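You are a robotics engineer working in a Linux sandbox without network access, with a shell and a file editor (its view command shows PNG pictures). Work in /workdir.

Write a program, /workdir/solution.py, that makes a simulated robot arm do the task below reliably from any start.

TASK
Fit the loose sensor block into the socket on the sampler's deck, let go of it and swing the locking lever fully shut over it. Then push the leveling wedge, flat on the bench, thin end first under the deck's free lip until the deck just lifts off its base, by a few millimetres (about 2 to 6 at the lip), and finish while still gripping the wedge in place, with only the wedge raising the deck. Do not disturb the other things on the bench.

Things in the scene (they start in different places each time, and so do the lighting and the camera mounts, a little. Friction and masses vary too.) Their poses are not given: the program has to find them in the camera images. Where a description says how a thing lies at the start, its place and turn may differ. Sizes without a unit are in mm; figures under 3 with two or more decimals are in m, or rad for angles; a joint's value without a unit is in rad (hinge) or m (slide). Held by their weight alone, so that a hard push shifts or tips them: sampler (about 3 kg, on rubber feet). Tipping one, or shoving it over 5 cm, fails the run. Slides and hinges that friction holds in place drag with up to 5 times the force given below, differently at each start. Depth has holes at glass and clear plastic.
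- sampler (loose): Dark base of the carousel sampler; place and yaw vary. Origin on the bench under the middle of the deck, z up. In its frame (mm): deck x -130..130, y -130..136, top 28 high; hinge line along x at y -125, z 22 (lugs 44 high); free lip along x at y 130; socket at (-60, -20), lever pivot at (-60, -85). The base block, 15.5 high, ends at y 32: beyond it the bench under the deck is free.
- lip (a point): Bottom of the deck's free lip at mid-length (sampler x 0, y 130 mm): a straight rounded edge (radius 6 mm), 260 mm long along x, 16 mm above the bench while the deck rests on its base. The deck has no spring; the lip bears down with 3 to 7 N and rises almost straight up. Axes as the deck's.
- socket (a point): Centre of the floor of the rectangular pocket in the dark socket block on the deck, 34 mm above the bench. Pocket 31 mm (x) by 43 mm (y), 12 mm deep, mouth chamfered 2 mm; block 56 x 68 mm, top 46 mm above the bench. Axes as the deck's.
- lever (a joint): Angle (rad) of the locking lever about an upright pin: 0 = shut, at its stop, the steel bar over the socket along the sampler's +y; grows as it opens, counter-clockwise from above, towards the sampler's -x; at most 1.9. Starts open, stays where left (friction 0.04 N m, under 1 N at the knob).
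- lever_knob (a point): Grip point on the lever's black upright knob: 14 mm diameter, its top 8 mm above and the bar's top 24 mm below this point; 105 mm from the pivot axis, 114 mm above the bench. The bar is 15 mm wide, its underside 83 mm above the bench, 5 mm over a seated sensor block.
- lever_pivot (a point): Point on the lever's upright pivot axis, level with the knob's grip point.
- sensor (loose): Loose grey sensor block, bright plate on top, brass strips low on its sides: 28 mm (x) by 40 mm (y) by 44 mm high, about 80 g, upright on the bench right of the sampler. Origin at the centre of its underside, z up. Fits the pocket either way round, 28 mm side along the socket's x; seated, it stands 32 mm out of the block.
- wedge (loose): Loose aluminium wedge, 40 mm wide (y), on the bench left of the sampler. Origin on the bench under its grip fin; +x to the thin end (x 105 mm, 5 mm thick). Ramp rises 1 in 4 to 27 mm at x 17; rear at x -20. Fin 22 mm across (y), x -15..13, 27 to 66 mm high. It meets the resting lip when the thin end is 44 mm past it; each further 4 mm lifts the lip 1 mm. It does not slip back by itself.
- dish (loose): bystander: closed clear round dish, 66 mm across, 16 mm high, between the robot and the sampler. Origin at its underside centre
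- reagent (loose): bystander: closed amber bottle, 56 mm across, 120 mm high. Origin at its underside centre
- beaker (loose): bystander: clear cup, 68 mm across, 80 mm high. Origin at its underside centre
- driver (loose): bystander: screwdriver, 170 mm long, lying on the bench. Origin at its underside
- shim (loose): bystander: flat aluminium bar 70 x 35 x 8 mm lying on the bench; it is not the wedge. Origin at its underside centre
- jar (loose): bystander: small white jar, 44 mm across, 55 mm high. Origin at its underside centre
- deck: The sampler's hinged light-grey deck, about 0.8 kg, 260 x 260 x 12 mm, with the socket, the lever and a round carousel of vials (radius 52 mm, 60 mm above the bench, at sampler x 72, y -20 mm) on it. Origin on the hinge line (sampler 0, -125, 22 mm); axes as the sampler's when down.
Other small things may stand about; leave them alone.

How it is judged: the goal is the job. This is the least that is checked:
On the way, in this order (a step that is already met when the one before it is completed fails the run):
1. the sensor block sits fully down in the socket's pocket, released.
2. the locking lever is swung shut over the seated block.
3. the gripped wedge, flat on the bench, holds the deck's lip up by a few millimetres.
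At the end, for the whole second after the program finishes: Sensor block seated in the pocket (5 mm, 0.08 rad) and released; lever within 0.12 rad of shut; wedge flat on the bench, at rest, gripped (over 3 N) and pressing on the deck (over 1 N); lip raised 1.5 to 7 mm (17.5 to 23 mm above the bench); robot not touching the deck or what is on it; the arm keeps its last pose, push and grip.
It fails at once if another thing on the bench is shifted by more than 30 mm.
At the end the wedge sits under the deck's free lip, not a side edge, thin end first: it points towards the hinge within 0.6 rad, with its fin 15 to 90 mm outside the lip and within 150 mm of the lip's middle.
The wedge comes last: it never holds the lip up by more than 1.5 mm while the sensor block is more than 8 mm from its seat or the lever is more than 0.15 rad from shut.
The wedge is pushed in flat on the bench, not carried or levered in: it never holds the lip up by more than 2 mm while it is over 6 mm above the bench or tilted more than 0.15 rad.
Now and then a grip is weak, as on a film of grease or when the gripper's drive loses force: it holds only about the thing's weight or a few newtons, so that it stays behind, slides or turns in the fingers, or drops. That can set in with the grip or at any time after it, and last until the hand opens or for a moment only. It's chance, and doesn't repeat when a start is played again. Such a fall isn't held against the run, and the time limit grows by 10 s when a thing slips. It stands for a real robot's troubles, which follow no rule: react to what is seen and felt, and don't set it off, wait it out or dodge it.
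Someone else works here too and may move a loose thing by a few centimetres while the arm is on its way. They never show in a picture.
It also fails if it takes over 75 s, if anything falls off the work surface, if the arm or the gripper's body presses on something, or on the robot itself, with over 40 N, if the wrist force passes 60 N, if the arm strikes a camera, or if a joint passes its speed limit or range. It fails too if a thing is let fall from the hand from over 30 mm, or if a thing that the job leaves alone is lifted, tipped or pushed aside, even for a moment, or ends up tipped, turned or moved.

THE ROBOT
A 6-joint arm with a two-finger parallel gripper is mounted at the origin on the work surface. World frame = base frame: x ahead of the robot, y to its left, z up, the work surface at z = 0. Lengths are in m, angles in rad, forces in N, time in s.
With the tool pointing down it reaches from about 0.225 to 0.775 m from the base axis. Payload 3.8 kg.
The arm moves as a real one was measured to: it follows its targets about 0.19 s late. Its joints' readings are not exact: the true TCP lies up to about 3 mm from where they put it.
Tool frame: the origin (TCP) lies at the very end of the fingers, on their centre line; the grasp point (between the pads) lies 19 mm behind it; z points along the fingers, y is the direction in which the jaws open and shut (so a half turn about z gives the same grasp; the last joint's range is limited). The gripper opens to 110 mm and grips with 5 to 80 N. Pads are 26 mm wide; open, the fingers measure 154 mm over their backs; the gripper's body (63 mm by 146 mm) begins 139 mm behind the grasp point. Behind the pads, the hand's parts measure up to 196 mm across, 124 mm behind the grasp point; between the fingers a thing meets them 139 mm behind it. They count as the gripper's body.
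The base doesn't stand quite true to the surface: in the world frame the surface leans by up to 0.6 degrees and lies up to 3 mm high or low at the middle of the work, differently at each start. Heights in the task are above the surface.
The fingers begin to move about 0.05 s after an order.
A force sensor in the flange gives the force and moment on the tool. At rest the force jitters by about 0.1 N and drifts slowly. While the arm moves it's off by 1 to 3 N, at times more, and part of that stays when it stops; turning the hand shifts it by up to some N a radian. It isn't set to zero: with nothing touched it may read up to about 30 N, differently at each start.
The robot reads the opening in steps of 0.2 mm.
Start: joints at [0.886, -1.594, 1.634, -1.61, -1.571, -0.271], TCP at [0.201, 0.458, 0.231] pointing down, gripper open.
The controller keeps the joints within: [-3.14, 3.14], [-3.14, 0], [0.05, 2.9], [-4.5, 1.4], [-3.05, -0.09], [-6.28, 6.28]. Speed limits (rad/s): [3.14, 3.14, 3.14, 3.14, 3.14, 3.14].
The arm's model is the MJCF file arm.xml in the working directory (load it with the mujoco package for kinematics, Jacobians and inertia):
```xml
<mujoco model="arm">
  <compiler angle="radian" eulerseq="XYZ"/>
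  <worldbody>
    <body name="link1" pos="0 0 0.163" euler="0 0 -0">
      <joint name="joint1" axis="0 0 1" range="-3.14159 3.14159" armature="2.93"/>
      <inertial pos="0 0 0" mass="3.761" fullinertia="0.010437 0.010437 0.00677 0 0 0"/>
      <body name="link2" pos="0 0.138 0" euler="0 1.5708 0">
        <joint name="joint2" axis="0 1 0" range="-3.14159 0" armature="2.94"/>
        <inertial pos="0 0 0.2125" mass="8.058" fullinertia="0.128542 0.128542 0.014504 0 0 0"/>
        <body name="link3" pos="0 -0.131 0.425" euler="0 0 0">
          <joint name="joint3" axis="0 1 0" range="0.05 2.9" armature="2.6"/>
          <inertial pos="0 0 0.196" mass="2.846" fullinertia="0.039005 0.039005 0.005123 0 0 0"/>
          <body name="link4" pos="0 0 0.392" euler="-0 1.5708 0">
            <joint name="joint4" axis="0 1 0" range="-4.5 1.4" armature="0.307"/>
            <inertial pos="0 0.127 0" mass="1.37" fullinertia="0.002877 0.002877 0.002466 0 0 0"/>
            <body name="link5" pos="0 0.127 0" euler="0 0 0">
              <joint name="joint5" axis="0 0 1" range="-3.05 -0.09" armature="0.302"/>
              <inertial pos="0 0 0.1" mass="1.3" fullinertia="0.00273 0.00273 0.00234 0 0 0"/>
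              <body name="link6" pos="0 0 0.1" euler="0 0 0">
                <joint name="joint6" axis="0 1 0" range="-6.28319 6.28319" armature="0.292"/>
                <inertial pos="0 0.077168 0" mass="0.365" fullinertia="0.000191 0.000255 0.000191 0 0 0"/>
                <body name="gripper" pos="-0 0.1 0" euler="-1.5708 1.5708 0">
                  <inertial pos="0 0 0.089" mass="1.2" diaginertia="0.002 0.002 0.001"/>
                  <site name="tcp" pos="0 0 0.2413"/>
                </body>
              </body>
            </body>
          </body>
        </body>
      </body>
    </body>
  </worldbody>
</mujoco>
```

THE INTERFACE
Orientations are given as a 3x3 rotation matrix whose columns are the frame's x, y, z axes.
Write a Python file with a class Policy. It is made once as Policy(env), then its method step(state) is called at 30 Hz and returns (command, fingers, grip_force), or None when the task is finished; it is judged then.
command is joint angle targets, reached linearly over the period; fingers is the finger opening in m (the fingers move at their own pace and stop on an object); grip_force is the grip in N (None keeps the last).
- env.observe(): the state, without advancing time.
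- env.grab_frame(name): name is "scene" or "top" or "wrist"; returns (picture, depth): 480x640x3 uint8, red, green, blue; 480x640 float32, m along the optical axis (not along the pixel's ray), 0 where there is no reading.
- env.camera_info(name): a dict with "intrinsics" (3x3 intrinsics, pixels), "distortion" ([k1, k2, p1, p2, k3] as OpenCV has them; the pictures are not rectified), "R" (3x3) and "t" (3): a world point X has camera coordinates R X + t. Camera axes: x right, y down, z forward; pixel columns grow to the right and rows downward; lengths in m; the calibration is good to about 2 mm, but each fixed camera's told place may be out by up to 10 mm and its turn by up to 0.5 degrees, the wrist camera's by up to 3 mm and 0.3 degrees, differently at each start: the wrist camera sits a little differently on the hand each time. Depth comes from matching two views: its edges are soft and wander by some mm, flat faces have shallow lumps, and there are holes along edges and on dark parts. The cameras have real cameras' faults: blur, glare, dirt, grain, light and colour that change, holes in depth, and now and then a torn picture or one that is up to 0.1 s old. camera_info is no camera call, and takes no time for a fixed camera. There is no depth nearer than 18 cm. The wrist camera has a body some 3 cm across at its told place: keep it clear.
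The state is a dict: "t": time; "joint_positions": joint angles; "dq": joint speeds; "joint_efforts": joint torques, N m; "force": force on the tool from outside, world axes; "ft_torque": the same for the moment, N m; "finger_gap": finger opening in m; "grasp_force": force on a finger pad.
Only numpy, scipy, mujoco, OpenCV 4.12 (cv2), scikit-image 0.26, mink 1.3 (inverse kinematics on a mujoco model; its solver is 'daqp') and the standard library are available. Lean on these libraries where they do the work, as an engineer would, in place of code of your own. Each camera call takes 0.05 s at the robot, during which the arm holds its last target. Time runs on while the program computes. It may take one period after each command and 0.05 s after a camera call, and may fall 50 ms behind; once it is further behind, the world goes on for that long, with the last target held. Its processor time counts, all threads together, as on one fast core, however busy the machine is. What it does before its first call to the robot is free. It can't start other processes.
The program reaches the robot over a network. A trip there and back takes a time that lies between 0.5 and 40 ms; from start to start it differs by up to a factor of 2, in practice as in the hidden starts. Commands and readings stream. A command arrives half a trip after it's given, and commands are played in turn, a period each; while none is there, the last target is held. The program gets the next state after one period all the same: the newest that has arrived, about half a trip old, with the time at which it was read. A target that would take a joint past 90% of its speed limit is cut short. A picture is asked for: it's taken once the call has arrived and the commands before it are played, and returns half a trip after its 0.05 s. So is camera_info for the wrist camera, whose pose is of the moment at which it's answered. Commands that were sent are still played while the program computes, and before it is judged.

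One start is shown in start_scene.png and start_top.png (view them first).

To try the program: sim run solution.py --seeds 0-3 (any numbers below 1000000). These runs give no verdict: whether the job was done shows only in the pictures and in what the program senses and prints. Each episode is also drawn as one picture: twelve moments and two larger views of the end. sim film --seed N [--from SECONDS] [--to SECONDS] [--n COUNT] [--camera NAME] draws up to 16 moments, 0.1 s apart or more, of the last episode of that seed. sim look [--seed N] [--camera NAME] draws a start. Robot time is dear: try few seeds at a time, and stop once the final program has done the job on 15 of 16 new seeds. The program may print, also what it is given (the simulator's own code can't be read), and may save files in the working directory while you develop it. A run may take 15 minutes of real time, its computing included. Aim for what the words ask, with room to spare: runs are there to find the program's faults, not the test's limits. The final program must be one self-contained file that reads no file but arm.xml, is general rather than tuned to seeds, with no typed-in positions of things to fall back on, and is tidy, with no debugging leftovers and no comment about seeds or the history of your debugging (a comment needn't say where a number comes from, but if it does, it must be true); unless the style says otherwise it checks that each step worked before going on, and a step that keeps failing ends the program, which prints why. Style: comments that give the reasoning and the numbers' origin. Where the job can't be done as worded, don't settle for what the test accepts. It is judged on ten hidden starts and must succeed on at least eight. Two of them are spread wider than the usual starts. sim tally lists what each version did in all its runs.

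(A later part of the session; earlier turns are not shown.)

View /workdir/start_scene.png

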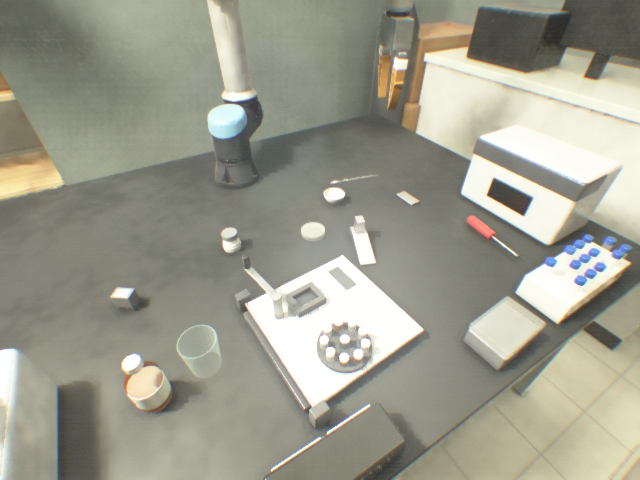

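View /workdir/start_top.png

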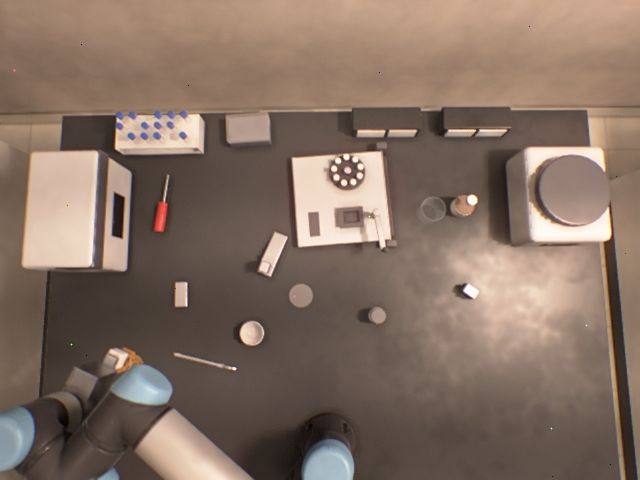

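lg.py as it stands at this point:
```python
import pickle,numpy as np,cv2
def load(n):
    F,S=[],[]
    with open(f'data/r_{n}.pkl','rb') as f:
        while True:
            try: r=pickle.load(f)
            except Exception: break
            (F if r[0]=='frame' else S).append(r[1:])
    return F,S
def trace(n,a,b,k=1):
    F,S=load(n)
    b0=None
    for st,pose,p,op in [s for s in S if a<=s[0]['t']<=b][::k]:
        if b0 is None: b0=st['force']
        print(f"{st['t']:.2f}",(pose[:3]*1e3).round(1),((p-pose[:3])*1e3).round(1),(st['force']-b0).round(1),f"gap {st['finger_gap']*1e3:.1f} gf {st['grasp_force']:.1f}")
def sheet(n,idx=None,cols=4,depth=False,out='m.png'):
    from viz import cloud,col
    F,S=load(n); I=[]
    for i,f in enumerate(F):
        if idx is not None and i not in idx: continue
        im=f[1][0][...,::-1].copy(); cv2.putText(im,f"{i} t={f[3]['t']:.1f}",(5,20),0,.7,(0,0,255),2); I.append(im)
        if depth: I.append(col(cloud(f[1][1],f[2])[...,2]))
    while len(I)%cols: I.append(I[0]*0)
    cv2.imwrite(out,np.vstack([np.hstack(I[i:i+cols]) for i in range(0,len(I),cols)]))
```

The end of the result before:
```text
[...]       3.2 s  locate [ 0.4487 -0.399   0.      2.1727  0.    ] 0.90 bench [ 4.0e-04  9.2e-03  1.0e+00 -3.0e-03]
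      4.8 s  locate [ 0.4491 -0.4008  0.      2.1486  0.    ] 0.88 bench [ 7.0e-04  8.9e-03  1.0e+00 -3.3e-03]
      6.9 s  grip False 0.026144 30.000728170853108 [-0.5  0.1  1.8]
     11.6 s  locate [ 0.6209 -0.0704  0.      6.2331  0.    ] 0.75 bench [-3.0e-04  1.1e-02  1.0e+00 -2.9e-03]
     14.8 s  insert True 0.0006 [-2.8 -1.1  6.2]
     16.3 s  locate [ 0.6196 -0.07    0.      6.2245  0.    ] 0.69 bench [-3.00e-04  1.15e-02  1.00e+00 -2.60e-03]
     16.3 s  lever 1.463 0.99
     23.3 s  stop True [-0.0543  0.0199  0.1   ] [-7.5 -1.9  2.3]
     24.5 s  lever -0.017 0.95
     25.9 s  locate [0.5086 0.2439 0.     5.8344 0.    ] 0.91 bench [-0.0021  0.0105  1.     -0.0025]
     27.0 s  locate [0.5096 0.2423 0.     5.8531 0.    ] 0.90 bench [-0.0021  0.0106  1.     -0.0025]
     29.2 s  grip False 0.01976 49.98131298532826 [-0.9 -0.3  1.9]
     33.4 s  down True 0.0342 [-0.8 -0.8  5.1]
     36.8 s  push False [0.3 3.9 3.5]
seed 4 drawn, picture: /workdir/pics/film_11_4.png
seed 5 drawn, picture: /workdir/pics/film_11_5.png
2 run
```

```bash
cd /workdir; python -c "
from lg import *
sheet('633691',idx=range(1,10),depth=True,out='m0.png')
sheet('633691',idx=range(10,18),depth=True,out='m1.png')
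trace('474840',13.9,15.5); print(); trace('474840',22.4,23.8,2);print(); trace('474840',32.6,37.4,3); print(); trace('474840',6,12,4)
"
```

View /workdir/m0.png

View /workdir/m1.png

View /workdir/pics/film_11_5.png

```text
13.90 [560.  -87.4  54.7] [-0.1  0.   2.1] [0. 0. 0.] gap 26.1 gf 30.0
13.93 [560.  -87.4  54.3] [-0.2  0.   2.1] [ 0.2 -0.3  0.3] gap 26.1 gf 30.0
13.97 [560.  -87.4  54. ] [-0.2  0.1  2.1] [-0.2 -0.1  0.7] gap 26.1 gf 30.0
14.00 [560.  -87.4  53.7] [-0.2  0.   2.2] [-0.2 -0.3  0.8] gap 26.1 gf 30.0
14.03 [560.  -87.4  53.3] [-0.2  0.   2.1] [-0.4 -0.3  0.3] gap 26.1 gf 30.0
14.07 [560.  -87.4  53. ] [-0.2  0.   2.1] [-0.4 -0.5  0.2] gap 26.1 gf 30.0
14.10 [560.  -87.4  52.7] [-0.2  0.   2.1] [-0.6  0.1  0.3] gap 26.1 gf 30.0
14.13 [560.  -87.4  52.3] [-0.2  0.1  2.1] [-0.4 -0.1 -0. ] gap 26.1 gf 30.0
14.17 [560.  -87.4  52. ] [-0.2  0.   2.1] [-0.5 -0.1  0.4] gap 26.1 gf 30.0
14.20 [560.  -87.4  51.7] [-0.2  0.   2.1] [-0.3 -0.2  0.1] gap 26.1 gf 30.0
14.23 [560.  -87.4  51.3] [-0.2  0.   2.1] [-0.   0.   0.5] gap 26.1 gf 30.0
14.27 [560.  -87.4  51. ] [-0.2  0.1  2.1] [-0.3 -0.4  0.3] gap 26.1 gf 30.0
14.30 [560.  -87.4  50.7] [-0.2  0.   2.1] [-0.3 -0.3  0.2] gap 26.1 gf 30.0
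14.33 [560.  -87.4  50.3] [-0.2  0.1  2.1] [-0.2 -0.   0.6] gap 26.1 gf 30.0
14.37 [560.  -87.4  50. ] [-0.2  0.1  2.1] [-0.5 -0.3  0.1] gap 26.1 gf 30.0
14.40 [560.  -87.4  49.7] [-0.2  0.   2.1] [-0.1 -0.1  0.6] gap 26.1 gf 30.0
14.43 [560.  -87.4  49.3] [-0.2  0.   2.1] [-0.5 -0.2 -0.1] gap 26.1 gf 30.0
14.47 [560.  -87.4  49. ] [-0.2  0.   2.1] [-0.4 -0.4  0. ] gap 26.1 gf 30.0
14.50 [560.  -87.4  48.7] [-0.2  0.1  2.1] [-0.6 -0.2  0.2] gap 26.1 gf 30.0
14.53 [560.  -87.4  48.3] [-0.2  0.1  2.1] [-0.9 -0.1  0.5] gap 26.1 gf 30.0
14.57 [560.  -87.4  48. ] [-0.2  0.   2.1] [-0.6  0.1  0.1] gap 26.1 gf 30.0
14.60 [560.  -87.4  47.7] [-0.2  0.   2.1] [-0.8  0.1  0.1] gap 26.1 gf 30.0
14.63 [560.  -87.4  47.3] [-0.2  0.1  2.1] [-0.3 -0.   0.4] gap 26.1 gf 30.0
14.67 [560.  -87.4  47. ] [-0.2  0.   2.1] [-0.5 -0.3  0.3] gap 26.1 gf 30.0
14.70 [560.  -87.4  46.7] [-0.2  0.1  2.1] [-0.6 -0.3 -0.1] gap 26.1 gf 30.0
14.73 [560.  -87.4  46.3] [-0.2  0.   2.1] [-0.6 -0.   0.3] gap 26.1 gf 30.0
14.77 [560.  -87.4  46. ] [-0.2  0.1  2.1] [-0.8 -0.3  0.7] gap 26.1 gf 30.0
14.80 [560.  -87.4  45.7] [-0.2  0.   2.1] [-0.9 -1.   2.7] gap 26.1 gf 30.0
14.83 [560.  -87.4  47.6] [-0.1 -0.1  0. ] [-2.2 -1.3  6.1] gap 26.1 gf 30.0
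14.93 [560.  -87.4  47.6] [-0.  -0.3 -0.4] [-6.8 -0.4 15.9] gap 26.1 gf 30.0
14.97 [560.  -87.4  47.6] [ 0.  -0.4 -0.5] [-6.2 -0.1 16.6] gap 26.8 gf 16.7
15.00 [560.  -87.4  47.6] [ 0.1 -0.2 -0.6] [ 0.5 -0.3  0.4] gap 33.0 gf 0.0
15.03 [560.  -87.4  47.6] [ 0.  -0.1 -0.8] [0.2 0.1 0.5] gap 40.4 gf 0.0
15.07 [560.  -87.4  47.6] [-0.1 -0.  -0.7] [ 0.2 -0.6  0.7] gap 44.2 gf 0.0
15.10 [560.  -87.4  47.6] [-0.  -0.  -0.6] [ 0.3 -0.   0.8] gap 46.2 gf 0.0
15.13 [560.  -87.4  47.6] [ 0.   0.  -0.4] [ 0.6 -0.5  1.1] gap 47.1 gf 0.0
15.17 [560.  -87.4  47.6] [ 0.  -0.  -0.3] [ 0.6 -0.4  0.9] gap 47.6 gf 0.0
15.20 [560.  -87.4  47.6] [ 0.  -0.  -0.2] [ 0.4 -0.1  0.7] gap 47.7 gf 0.0
15.23 [560.  -87.4  47.6] [ 0.  -0.  -0.2] [ 0.5 -0.2  0.9] gap 47.9 gf 0.0
15.27 [560.  -87.4  47.8] [ 0.  -0.  -0.3] [ 0.5 -0.3  0.6] gap 47.9 gf 0.0
15.30 [560.  -87.4  49.1] [-0.   0.  -1.6] [ 0.2 -0.5  0.9] gap 48.0 gf 0.0
15.33 [560.  -87.4  52.1] [ 0.  -0.  -4.5] [ 0.3 -0.2  0.6] gap 48.0 gf 0.0
15.37 [560.  -87.4  57.1] [ 0.  -0.  -9.6] [ 0.7 -0.4  0.5] gap 48.0 gf 0.0
15.40 [560.  -87.4  64.2] [ -0.1   0.  -16.5] [ 0.6 -0.5  0.1] gap 48.0 gf 0.0
15.43 [560.  -87.4  73. ] [ -0.1   0.1 -24.7] [ 0.9 -0.1 -0.3] gap 48.0 gf 0.0
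15.47 [560.  -87.4  83.1] [ -0.2   0.1 -33.6] [ 0.1  0.2 -1. ] gap 48.0 gf 0.0
15.50 [560.  -87.4  93.8] [ -0.3   0.1 -42.1] [ 0.2 -0.8 -1.3] gap 48.0 gf 0.0

22.42 [562.1 -46.7  96.7] [-1.9  0.1 -0. ] [0. 0. 0.] gap 20.1 gf 0.4
22.48 [562.6 -46.7  96.7] [-1.9  0.2 -0. ] [-0.3  0.3  0.1] gap 20.1 gf 0.4
22.55 [563.1 -46.7  96.7] [-1.9  0.2 -0.1] [-0.5  0.2 -0.1] gap 20.1 gf 0.4
22.62 [563.7 -46.8  96.7] [-1.9  0.2 -0.1] [-0.7  0.4 -0. ] gap 20.1 gf 0.4
22.68 [564.2 -46.8  96.7] [-1.9  0.2 -0.1] [-0.5  0.6  0.1] gap 20.1 gf 0.4
22.75 [564.7 -46.8  96.7] [-1.9  0.2 -0. ] [-0.2  0.6 -0.1] gap 20.1 gf 0.4
22.82 [565.3 -46.9  96.7] [-1.9  0.2 -0. ] [-0.5  0.6 -0.2] gap 20.1 gf 0.4
22.88 [565.8 -46.9  96.7] [-1.9  0.2 -0.1] [-0.4  0.6 -0.3] gap 20.1 gf 0.4
22.95 [566.3 -46.9  96.7] [-1.9  0.2 -0.1] [-0.3  0.8 -0.1] gap 20.1 gf 0.4
23.02 [566.9 -46.9  96.7] [-1.9  0.3 -0.1] [-0.1  0.5 -0.4] gap 20.1 gf 0.4
23.08 [567.4 -47.   96.7] [-1.9  0.2 -0.1] [-0.1  0.3 -0.3] gap 20.1 gf 0.4
23.15 [567.9 -47.   96.7] [-2.   0.3 -0.1] [-2.2  0.6  0. ] gap 20.1 gf 1.3
23.22 [568.5 -47.   96.7] [-2.2  0.3 -0.2] [-4.   1.1  0.9] gap 20.1 gf 2.1
23.28 [566.6 -46.9  96.7] [ 0.   0.2 -0.3] [-6.   1.   1.8] gap 20.1 gf 3.2
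23.35 [566.6 -46.9  96.7] [ 0.3  0.2 -0.3] [-6.   0.9  1.1] gap 20.7 gf 2.8
23.42 [566.6 -46.9  96.7] [ 0.9 -0.  -0. ] [ 0.5 -0.4 -0.1] gap 33.6 gf 0.0
23.48 [566.6 -46.9  96.7] [ 0.6 -0.   0. ] [ 0.3 -0.4 -0.2] gap 38.5 gf 0.0
23.55 [566.6 -46.9  96.7] [ 0.3 -0.1 -0. ] [-0.1 -0.4 -0.2] gap 39.7 gf 0.0
23.62 [566.6 -46.9  96.7] [ 0.2  0.  -0. ] [ 0.6 -0.5 -0.5] gap 40.0 gf 0.0
23.68 [566.6 -46.9  98.6] [ 0.   0.  -1.9] [ 0.3 -0.7 -0.3] gap 40.0 gf 0.0
23.75 [566.6 -46.9 107.9] [  0.    0.  -11.1] [ 0.4 -0.8 -0.6] gap 40.0 gf 0.0

32.62 [634.3 179.6  38.3] [-0.2  0.   1.5] [0. 0. 0.] gap 19.8 gf 50.0
32.72 [634.3 179.6  37.5] [-0.2  0.   1.5] [-0.2 -0.1 -0.4] gap 19.8 gf 50.0
32.82 [634.3 179.6  36.7] [-0.2 -0.   1.6] [ 0.3 -0.1 -0.7] gap 19.8 gf 50.0
32.92 [634.3 179.6  35.9] [-0.2 -0.   1.5] [ 0.5 -0.2 -0.3] gap 19.8 gf 50.0
33.02 [634.3 179.6  35.1] [-0.2  0.   1.5] [ 0.2  0.2 -0.5] gap 19.8 gf 50.0
33.12 [634.3 179.6  34.3] [-0.2 -0.   1.5] [ 0.3 -0.3 -0.2] gap 19.8 gf 50.0
33.22 [634.3 179.6  33.5] [-0.1 -0.   1.6] [ 0.6 -0.2 -0.2] gap 19.8 gf 50.0
33.32 [634.3 179.6  32.7] [-0.2 -0.   1.5] [ 0.7  0.2 -0.4] gap 19.8 gf 50.0
33.42 [634.3 178.8  33.5] [-0.1  0.8  0. ] [-0.6 -0.9  4.8] gap 19.8 gf 50.0
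33.58 [634.1 176.3  33.5] [ 0.5  3.3 -0.1] [-0.5  0.3  8.2] gap 19.8 gf 50.0
33.68 [634.  173.8  33.5] [ 0.5  4.8 -0. ] [0.3 0.7 3.6] gap 19.8 gf 50.0
33.78 [633.8 171.3  33.5] [0.4 5.5 0. ] [0.3 0.5 2.8] gap 19.8 gf 50.0
33.88 [633.7 168.8  33.4] [0.3 5.6 0.1] [0.1 0.4 1.9] gap 19.8 gf 50.0
33.98 [633.5 166.3  33.4] [0.3 5.7 0.1] [0.1 0.7 2.6] gap 19.8 gf 50.0
34.08 [633.4 163.8  33.4] [0.3 5.7 0. ] [0.1 0.7 2.4] gap 19.8 gf 50.0
34.18 [633.2 161.3  33.3] [0.3 5.7 0.1] [0.5 0.7 2.2] gap 19.8 gf 50.0
34.28 [633.1 158.8  33.3] [0.3 5.8 0.1] [0.5 0.7 2.1] gap 19.8 gf 50.0
34.38 [632.9 156.3  33.3] [0.3 5.7 0.1] [0.1 0.5 2.2] gap 19.8 gf 50.0
34.48 [632.8 153.8  33.3] [0.4 5.7 0.1] [0.4 0.7 2.2] gap 19.8 gf 50.0
34.58 [632.7 151.3  33.2] [0.3 5.7 0.1] [0.4 0.7 2.1] gap 19.8 gf 50.0
34.68 [632.5 148.8  33.2] [0.3 5.7 0.1] [-0.2  0.8  2.6] gap 19.8 gf 50.0
34.78 [632.4 146.3  33.2] [0.4 5.7 0.1] [0.4 0.9 2.4] gap 19.8 gf 50.0
34.88 [632.2 143.8  33.1] [0.3 5.7 0.1] [0.2 0.8 2.9] gap 19.8 gf 50.0
34.98 [632.1 141.4  33.1] [0.3 5.8 0.1] [0.1 0.8 2.7] gap 19.8 gf 50.0
35.08 [631.9 138.9  33.1] [0.3 5.7 0.1] [0.1 0.9 2.4] gap 19.8 gf 50.0
35.18 [631.8 136.4  33.1] [0.4 5.8 0.1] [0.3 0.8 2.3] gap 19.8 gf 50.0
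35.28 [631.6 133.9  33. ] [0.4 5.7 0.1] [0.4 0.6 2.6] gap 19.8 gf 50.0
35.38 [631.5 131.4  33. ] [0.4 5.7 0.2] [-0.1  1.1  3.4] gap 19.8 gf 50.0
35.48 [631.3 128.9  33. ] [0.4 5.7 0.2] [0.7 0.6 3.2] gap 19.8 gf 50.0
35.58 [631.2 126.4  32.9] [0.4 5.7 0.1] [-0.2  0.6  3.2] gap 19.8 gf 50.0
35.68 [631.  123.9  32.9] [0.4 5.7 0.2] [0.  0.8 2.6] gap 19.8 gf 50.0
35.78 [630.9 121.4  32.9] [0.4 5.8 0.2] [-0.   0.9  3.1] gap 19.8 gf 50.0
35.88 [630.7 118.9  32.9] [0.4 5.7 0.2] [-0.1  0.9  3. ] gap 19.8 gf 50.0
35.98 [630.6 116.4  32.8] [0.4 5.8 0.2] [0.3 0.6 3.2] gap 19.8 gf 50.0
36.08 [630.5 113.9  32.8] [0.4 5.8 0.2] [0.4 1.4 2.7] gap 19.8 gf 50.0
36.18 [630.3 111.4  32.8] [0.4 5.8 0.2] [0.3 1.  3.4] gap 19.8 gf 50.0
36.28 [630.2 108.9  32.7] [0.4 6.1 0.2] [0.8 3.8 3.5] gap 19.8 gf 50.0
36.38 [630.  106.4  32.7] [0.4 6.2 0.2] [0.5 3.2 3.7] gap 19.8 gf 50.0
36.48 [629.9 104.7  32.7] [0.4 5.4 0.2] [1.  3.9 3.3] gap 19.8 gf 50.0
36.58 [629.9 104.7  32.7] [0.2 3.  0.2] [0.6 3.2 3.5] gap 19.8 gf 50.0
36.68 [629.9 104.7  32.7] [0.1 1.5 0.2] [0.3 3.4 3.4] gap 19.8 gf 50.0
36.78 [629.9 104.7  32.7] [0.1 0.9 0.1] [0.4 3.5 3.4] gap 19.8 gf 50.0
36.88 [629.9 104.7  32.7] [0.1 0.7 0.2] [0.3 3.6 3.6] gap 19.8 gf 50.0
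36.98 [629.9 104.7  32.7] [0.1 0.6 0.1] [0.6 4.  3.7] gap 19.8 gf 50.0
37.08 [629.9 104.7  32.7] [0.1 0.6 0.1] [0.3 3.6 3.5] gap 19.8 gf 50.0
37.18 [629.9 104.7  32.7] [0.1 0.6 0.2] [0.4 3.5 3.6] gap 19.8 gf 50.0
37.28 [629.9 104.7  32.7] [0.1 0.6 0.2] [0.6 3.5 3.7] gap 19.8 gf 50.0
37.38 [629.9 104.7  32.7] [0.1 0.6 0.2] [0.6 3.8 3.5] gap 19.8 gf 50.0

6.01 [ 449.1 -400.8   26.1] [-0.  -0.   8.6] [0. 0. 0.] gap 48.0 gf 0.0
6.14 [ 449.1 -400.8   20.9] [ 0.  -0.   8.8] [-0.1  0.2  0. ] gap 48.0 gf 0.0
6.28 [ 449.1 -400.8   15.7] [ 0.  -0.   8.7] [-0.4  0.1 -0.3] gap 48.0 gf 0.0
6.41 [ 449.1 -400.8   10.5] [ 0.  -0.   8.7] [-0.1 -0.1  0.1] gap 48.0 gf 0.0
6.54 [ 449.1 -400.8   10.5] [-0.  -0.   3.7] [ 0.2 -0.1 -0.4] gap 48.0 gf 0.0
6.67 [ 449.1 -400.8   10.5] [-0.  -0.   1.1] [ 0.1 -0.6  0.1] gap 48.0 gf 0.0
6.81 [ 449.1 -400.8   10.5] [-0.   0.   0.3] [-0.1 -0.3  0.3] gap 41.2 gf 0.0
6.94 [ 449.1 -400.8   10.7] [ 0.  0. -0.] [-0.5  0.   1.8] gap 26.1 gf 30.0
7.15 [ 449.1 -400.8   26. ] [ -0.    0.  -15.2] [-0.2 -0.2 -1. ] gap 26.1 gf 30.0
7.28 [ 449.1 -400.8   71.3] [ -0.3   0.4 -53.9] [-0.5 -0.6 -3.1] gap 26.1 gf 30.0
7.42 [ 449.1 -400.8  124.8] [ -0.   -0.  -79.7] [-0.9 -0.3 -2.2] gap 26.1 gf 30.0
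7.55 [ 449.1 -400.8  156. ] [  0.8  -1.1 -65.5] [-1.1 -0.5 -0.4] gap 26.1 gf 30.0
7.68 [ 449.1 -400.8  160. ] [  1.   -1.3 -28.2] [-1.  -0.2  0.9] gap 26.1 gf 30.0
7.82 [ 449.1 -400.8  160. ] [ 0.5 -0.7 -8.1] [-0.5 -0.1 -0.3] gap 26.1 gf 30.0
7.95 [ 449.1 -400.8  160. ] [ 0.2 -0.2 -2.2] [-0.2  0.  -0.8] gap 26.1 gf 30.0
8.08 [ 449.1 -400.8  160. ] [ 0.  -0.  -0.6] [-0.2 -0.4 -0.9] gap 26.1 gf 30.0
8.28 [ 449.3 -400.3  160. ] [-0.2 -0.5 -0.2] [-0.4 -0.  -0.9] gap 26.1 gf 30.0
8.42 [ 450.4 -396.8  160. ] [-1.2 -3.7 -0.1] [-0.3  0.1 -0.9] gap 26.1 gf 30.0
8.55 [ 453.  -388.4  160. ] [ -3.2 -10.2  -0.1] [-0.  -0.2 -0.9] gap 26.1 gf 30.0
8.68 [ 457.4 -374.1  160. ] [ -6.  -19.1  -0.1] [ 0.3 -1.1 -1.4] gap 26.1 gf 30.0
8.82 [ 463.9 -353.5  160. ] [ -9.1 -29.2  -0.1] [-0.3 -0.9 -0.3] gap 26.1 gf 30.0
8.95 [ 472.1 -327.1  160. ] [-12.1 -39.2  -0.1] [-0.1 -0.4 -0.3] gap 26.1 gf 30.0
9.08 [ 481.9 -295.7  160. ] [-14.7 -48.1  -0.1] [-0.4 -1.4 -0. ] gap 26.1 gf 30.0
9.22 [ 492.7 -260.8  160. ] [-16.8 -55.3  -0. ] [ 0.2 -1.2 -1.1] gap 26.1 gf 30.0
9.35 [ 504.2 -223.9  160. ] [-18. -60.  -0.] [ 2.1 -0.8 -0.3] gap 26.1 gf 30.0
9.48 [ 515.8 -186.8  160. ] [-18.5 -62.   -0. ] [ 0.5 -2.3 -0.9] gap 26.1 gf 30.0
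9.62 [ 526.9 -151.3  160. ] [-18.1 -61.   -0. ] [ 1.8 -2.9  0. ] gap 26.1 gf 30.0
9.75 [ 536.9 -118.9  160. ] [-16.9 -57.2  -0. ] [ 2.1 -3.6 -0.7] gap 26.1 gf 30.0
9.88 [545.6 -91.2 160. ] [-15.  -50.8  -0. ] [ 0.8 -2.8 -0.5] gap 26.1 gf 30.0
10.02 [552.5 -69.1 160. ] [-12.5 -42.3  -0. ] [ 1.3 -3.6 -0.1] gap 26.1 gf 30.0
10.15 [557.4 -53.1 160. ] [ -9.7 -32.4  -0. ] [ 1.3 -3.8 -0.4] gap 26.1 gf 30.0
10.28 [560.5 -43.3 160. ] [ -6.7 -22.2  -0. ] [ 0.8 -5.  -1.5] gap 26.1 gf 30.0
10.42 [561.9 -38.8 160. ] [ -3.9 -12.7  -0.1] [ 1.1 -3.7 -0.9] gap 26.1 gf 30.0
10.55 [562.2 -37.7 160. ] [-1.7 -5.4 -0. ] [ 0.6 -4.4 -0.7] gap 26.1 gf 30.0
10.68 [562.2 -37.7 154.8] [-0.5 -1.6  5.1] [ 0.4 -4.5 -0.9] gap 26.1 gf 30.0
10.82 [562.2 -37.7 122.5] [-0.  -0.5 35.1] [ 0.5 -4.4  0.8] gap 26.1 gf 30.0
10.95 [562.2 -37.7  90.2] [ 0.7 -0.3 49.9] [ 0.8 -4.3  1. ] gap 26.1 gf 30.0
11.08 [562.2 -37.7  85. ] [ 0.5 -0.2 25.6] [ 1.3 -4.1 -1.4] gap 26.1 gf 30.0
11.22 [562.2 -37.7  85. ] [-0.1  0.   7.5] [ 0.8 -4.9 -2. ] gap 26.1 gf 30.0
11.35 [562.2 -37.7  85. ] [-0.1  0.   1.9] [ 0.9 -4.6 -1. ] gap 26.1 gf 30.0
11.48 [562.2 -37.7  85. ] [-0.1  0.1  0.4] [ 0.5 -4.6 -0.8] gap 26.1 gf 30.0
11.69 [562.  -42.9  83.1] [0.2 5.2 1.9] [ 0.3 -4.7  0.1] gap 26.1 gf 30.0
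11.82 [560.8 -70.2  73.2] [ 1.4 30.2 10.9] [ 0.3 -3.2  0.2] gap 26.1 gf 30.0
11.96 [560.  -87.2  67.1] [ 1.7 31.9 11.6] [ 0.5 -3.8 -0.3] gap 26.1 gf 30.0
```

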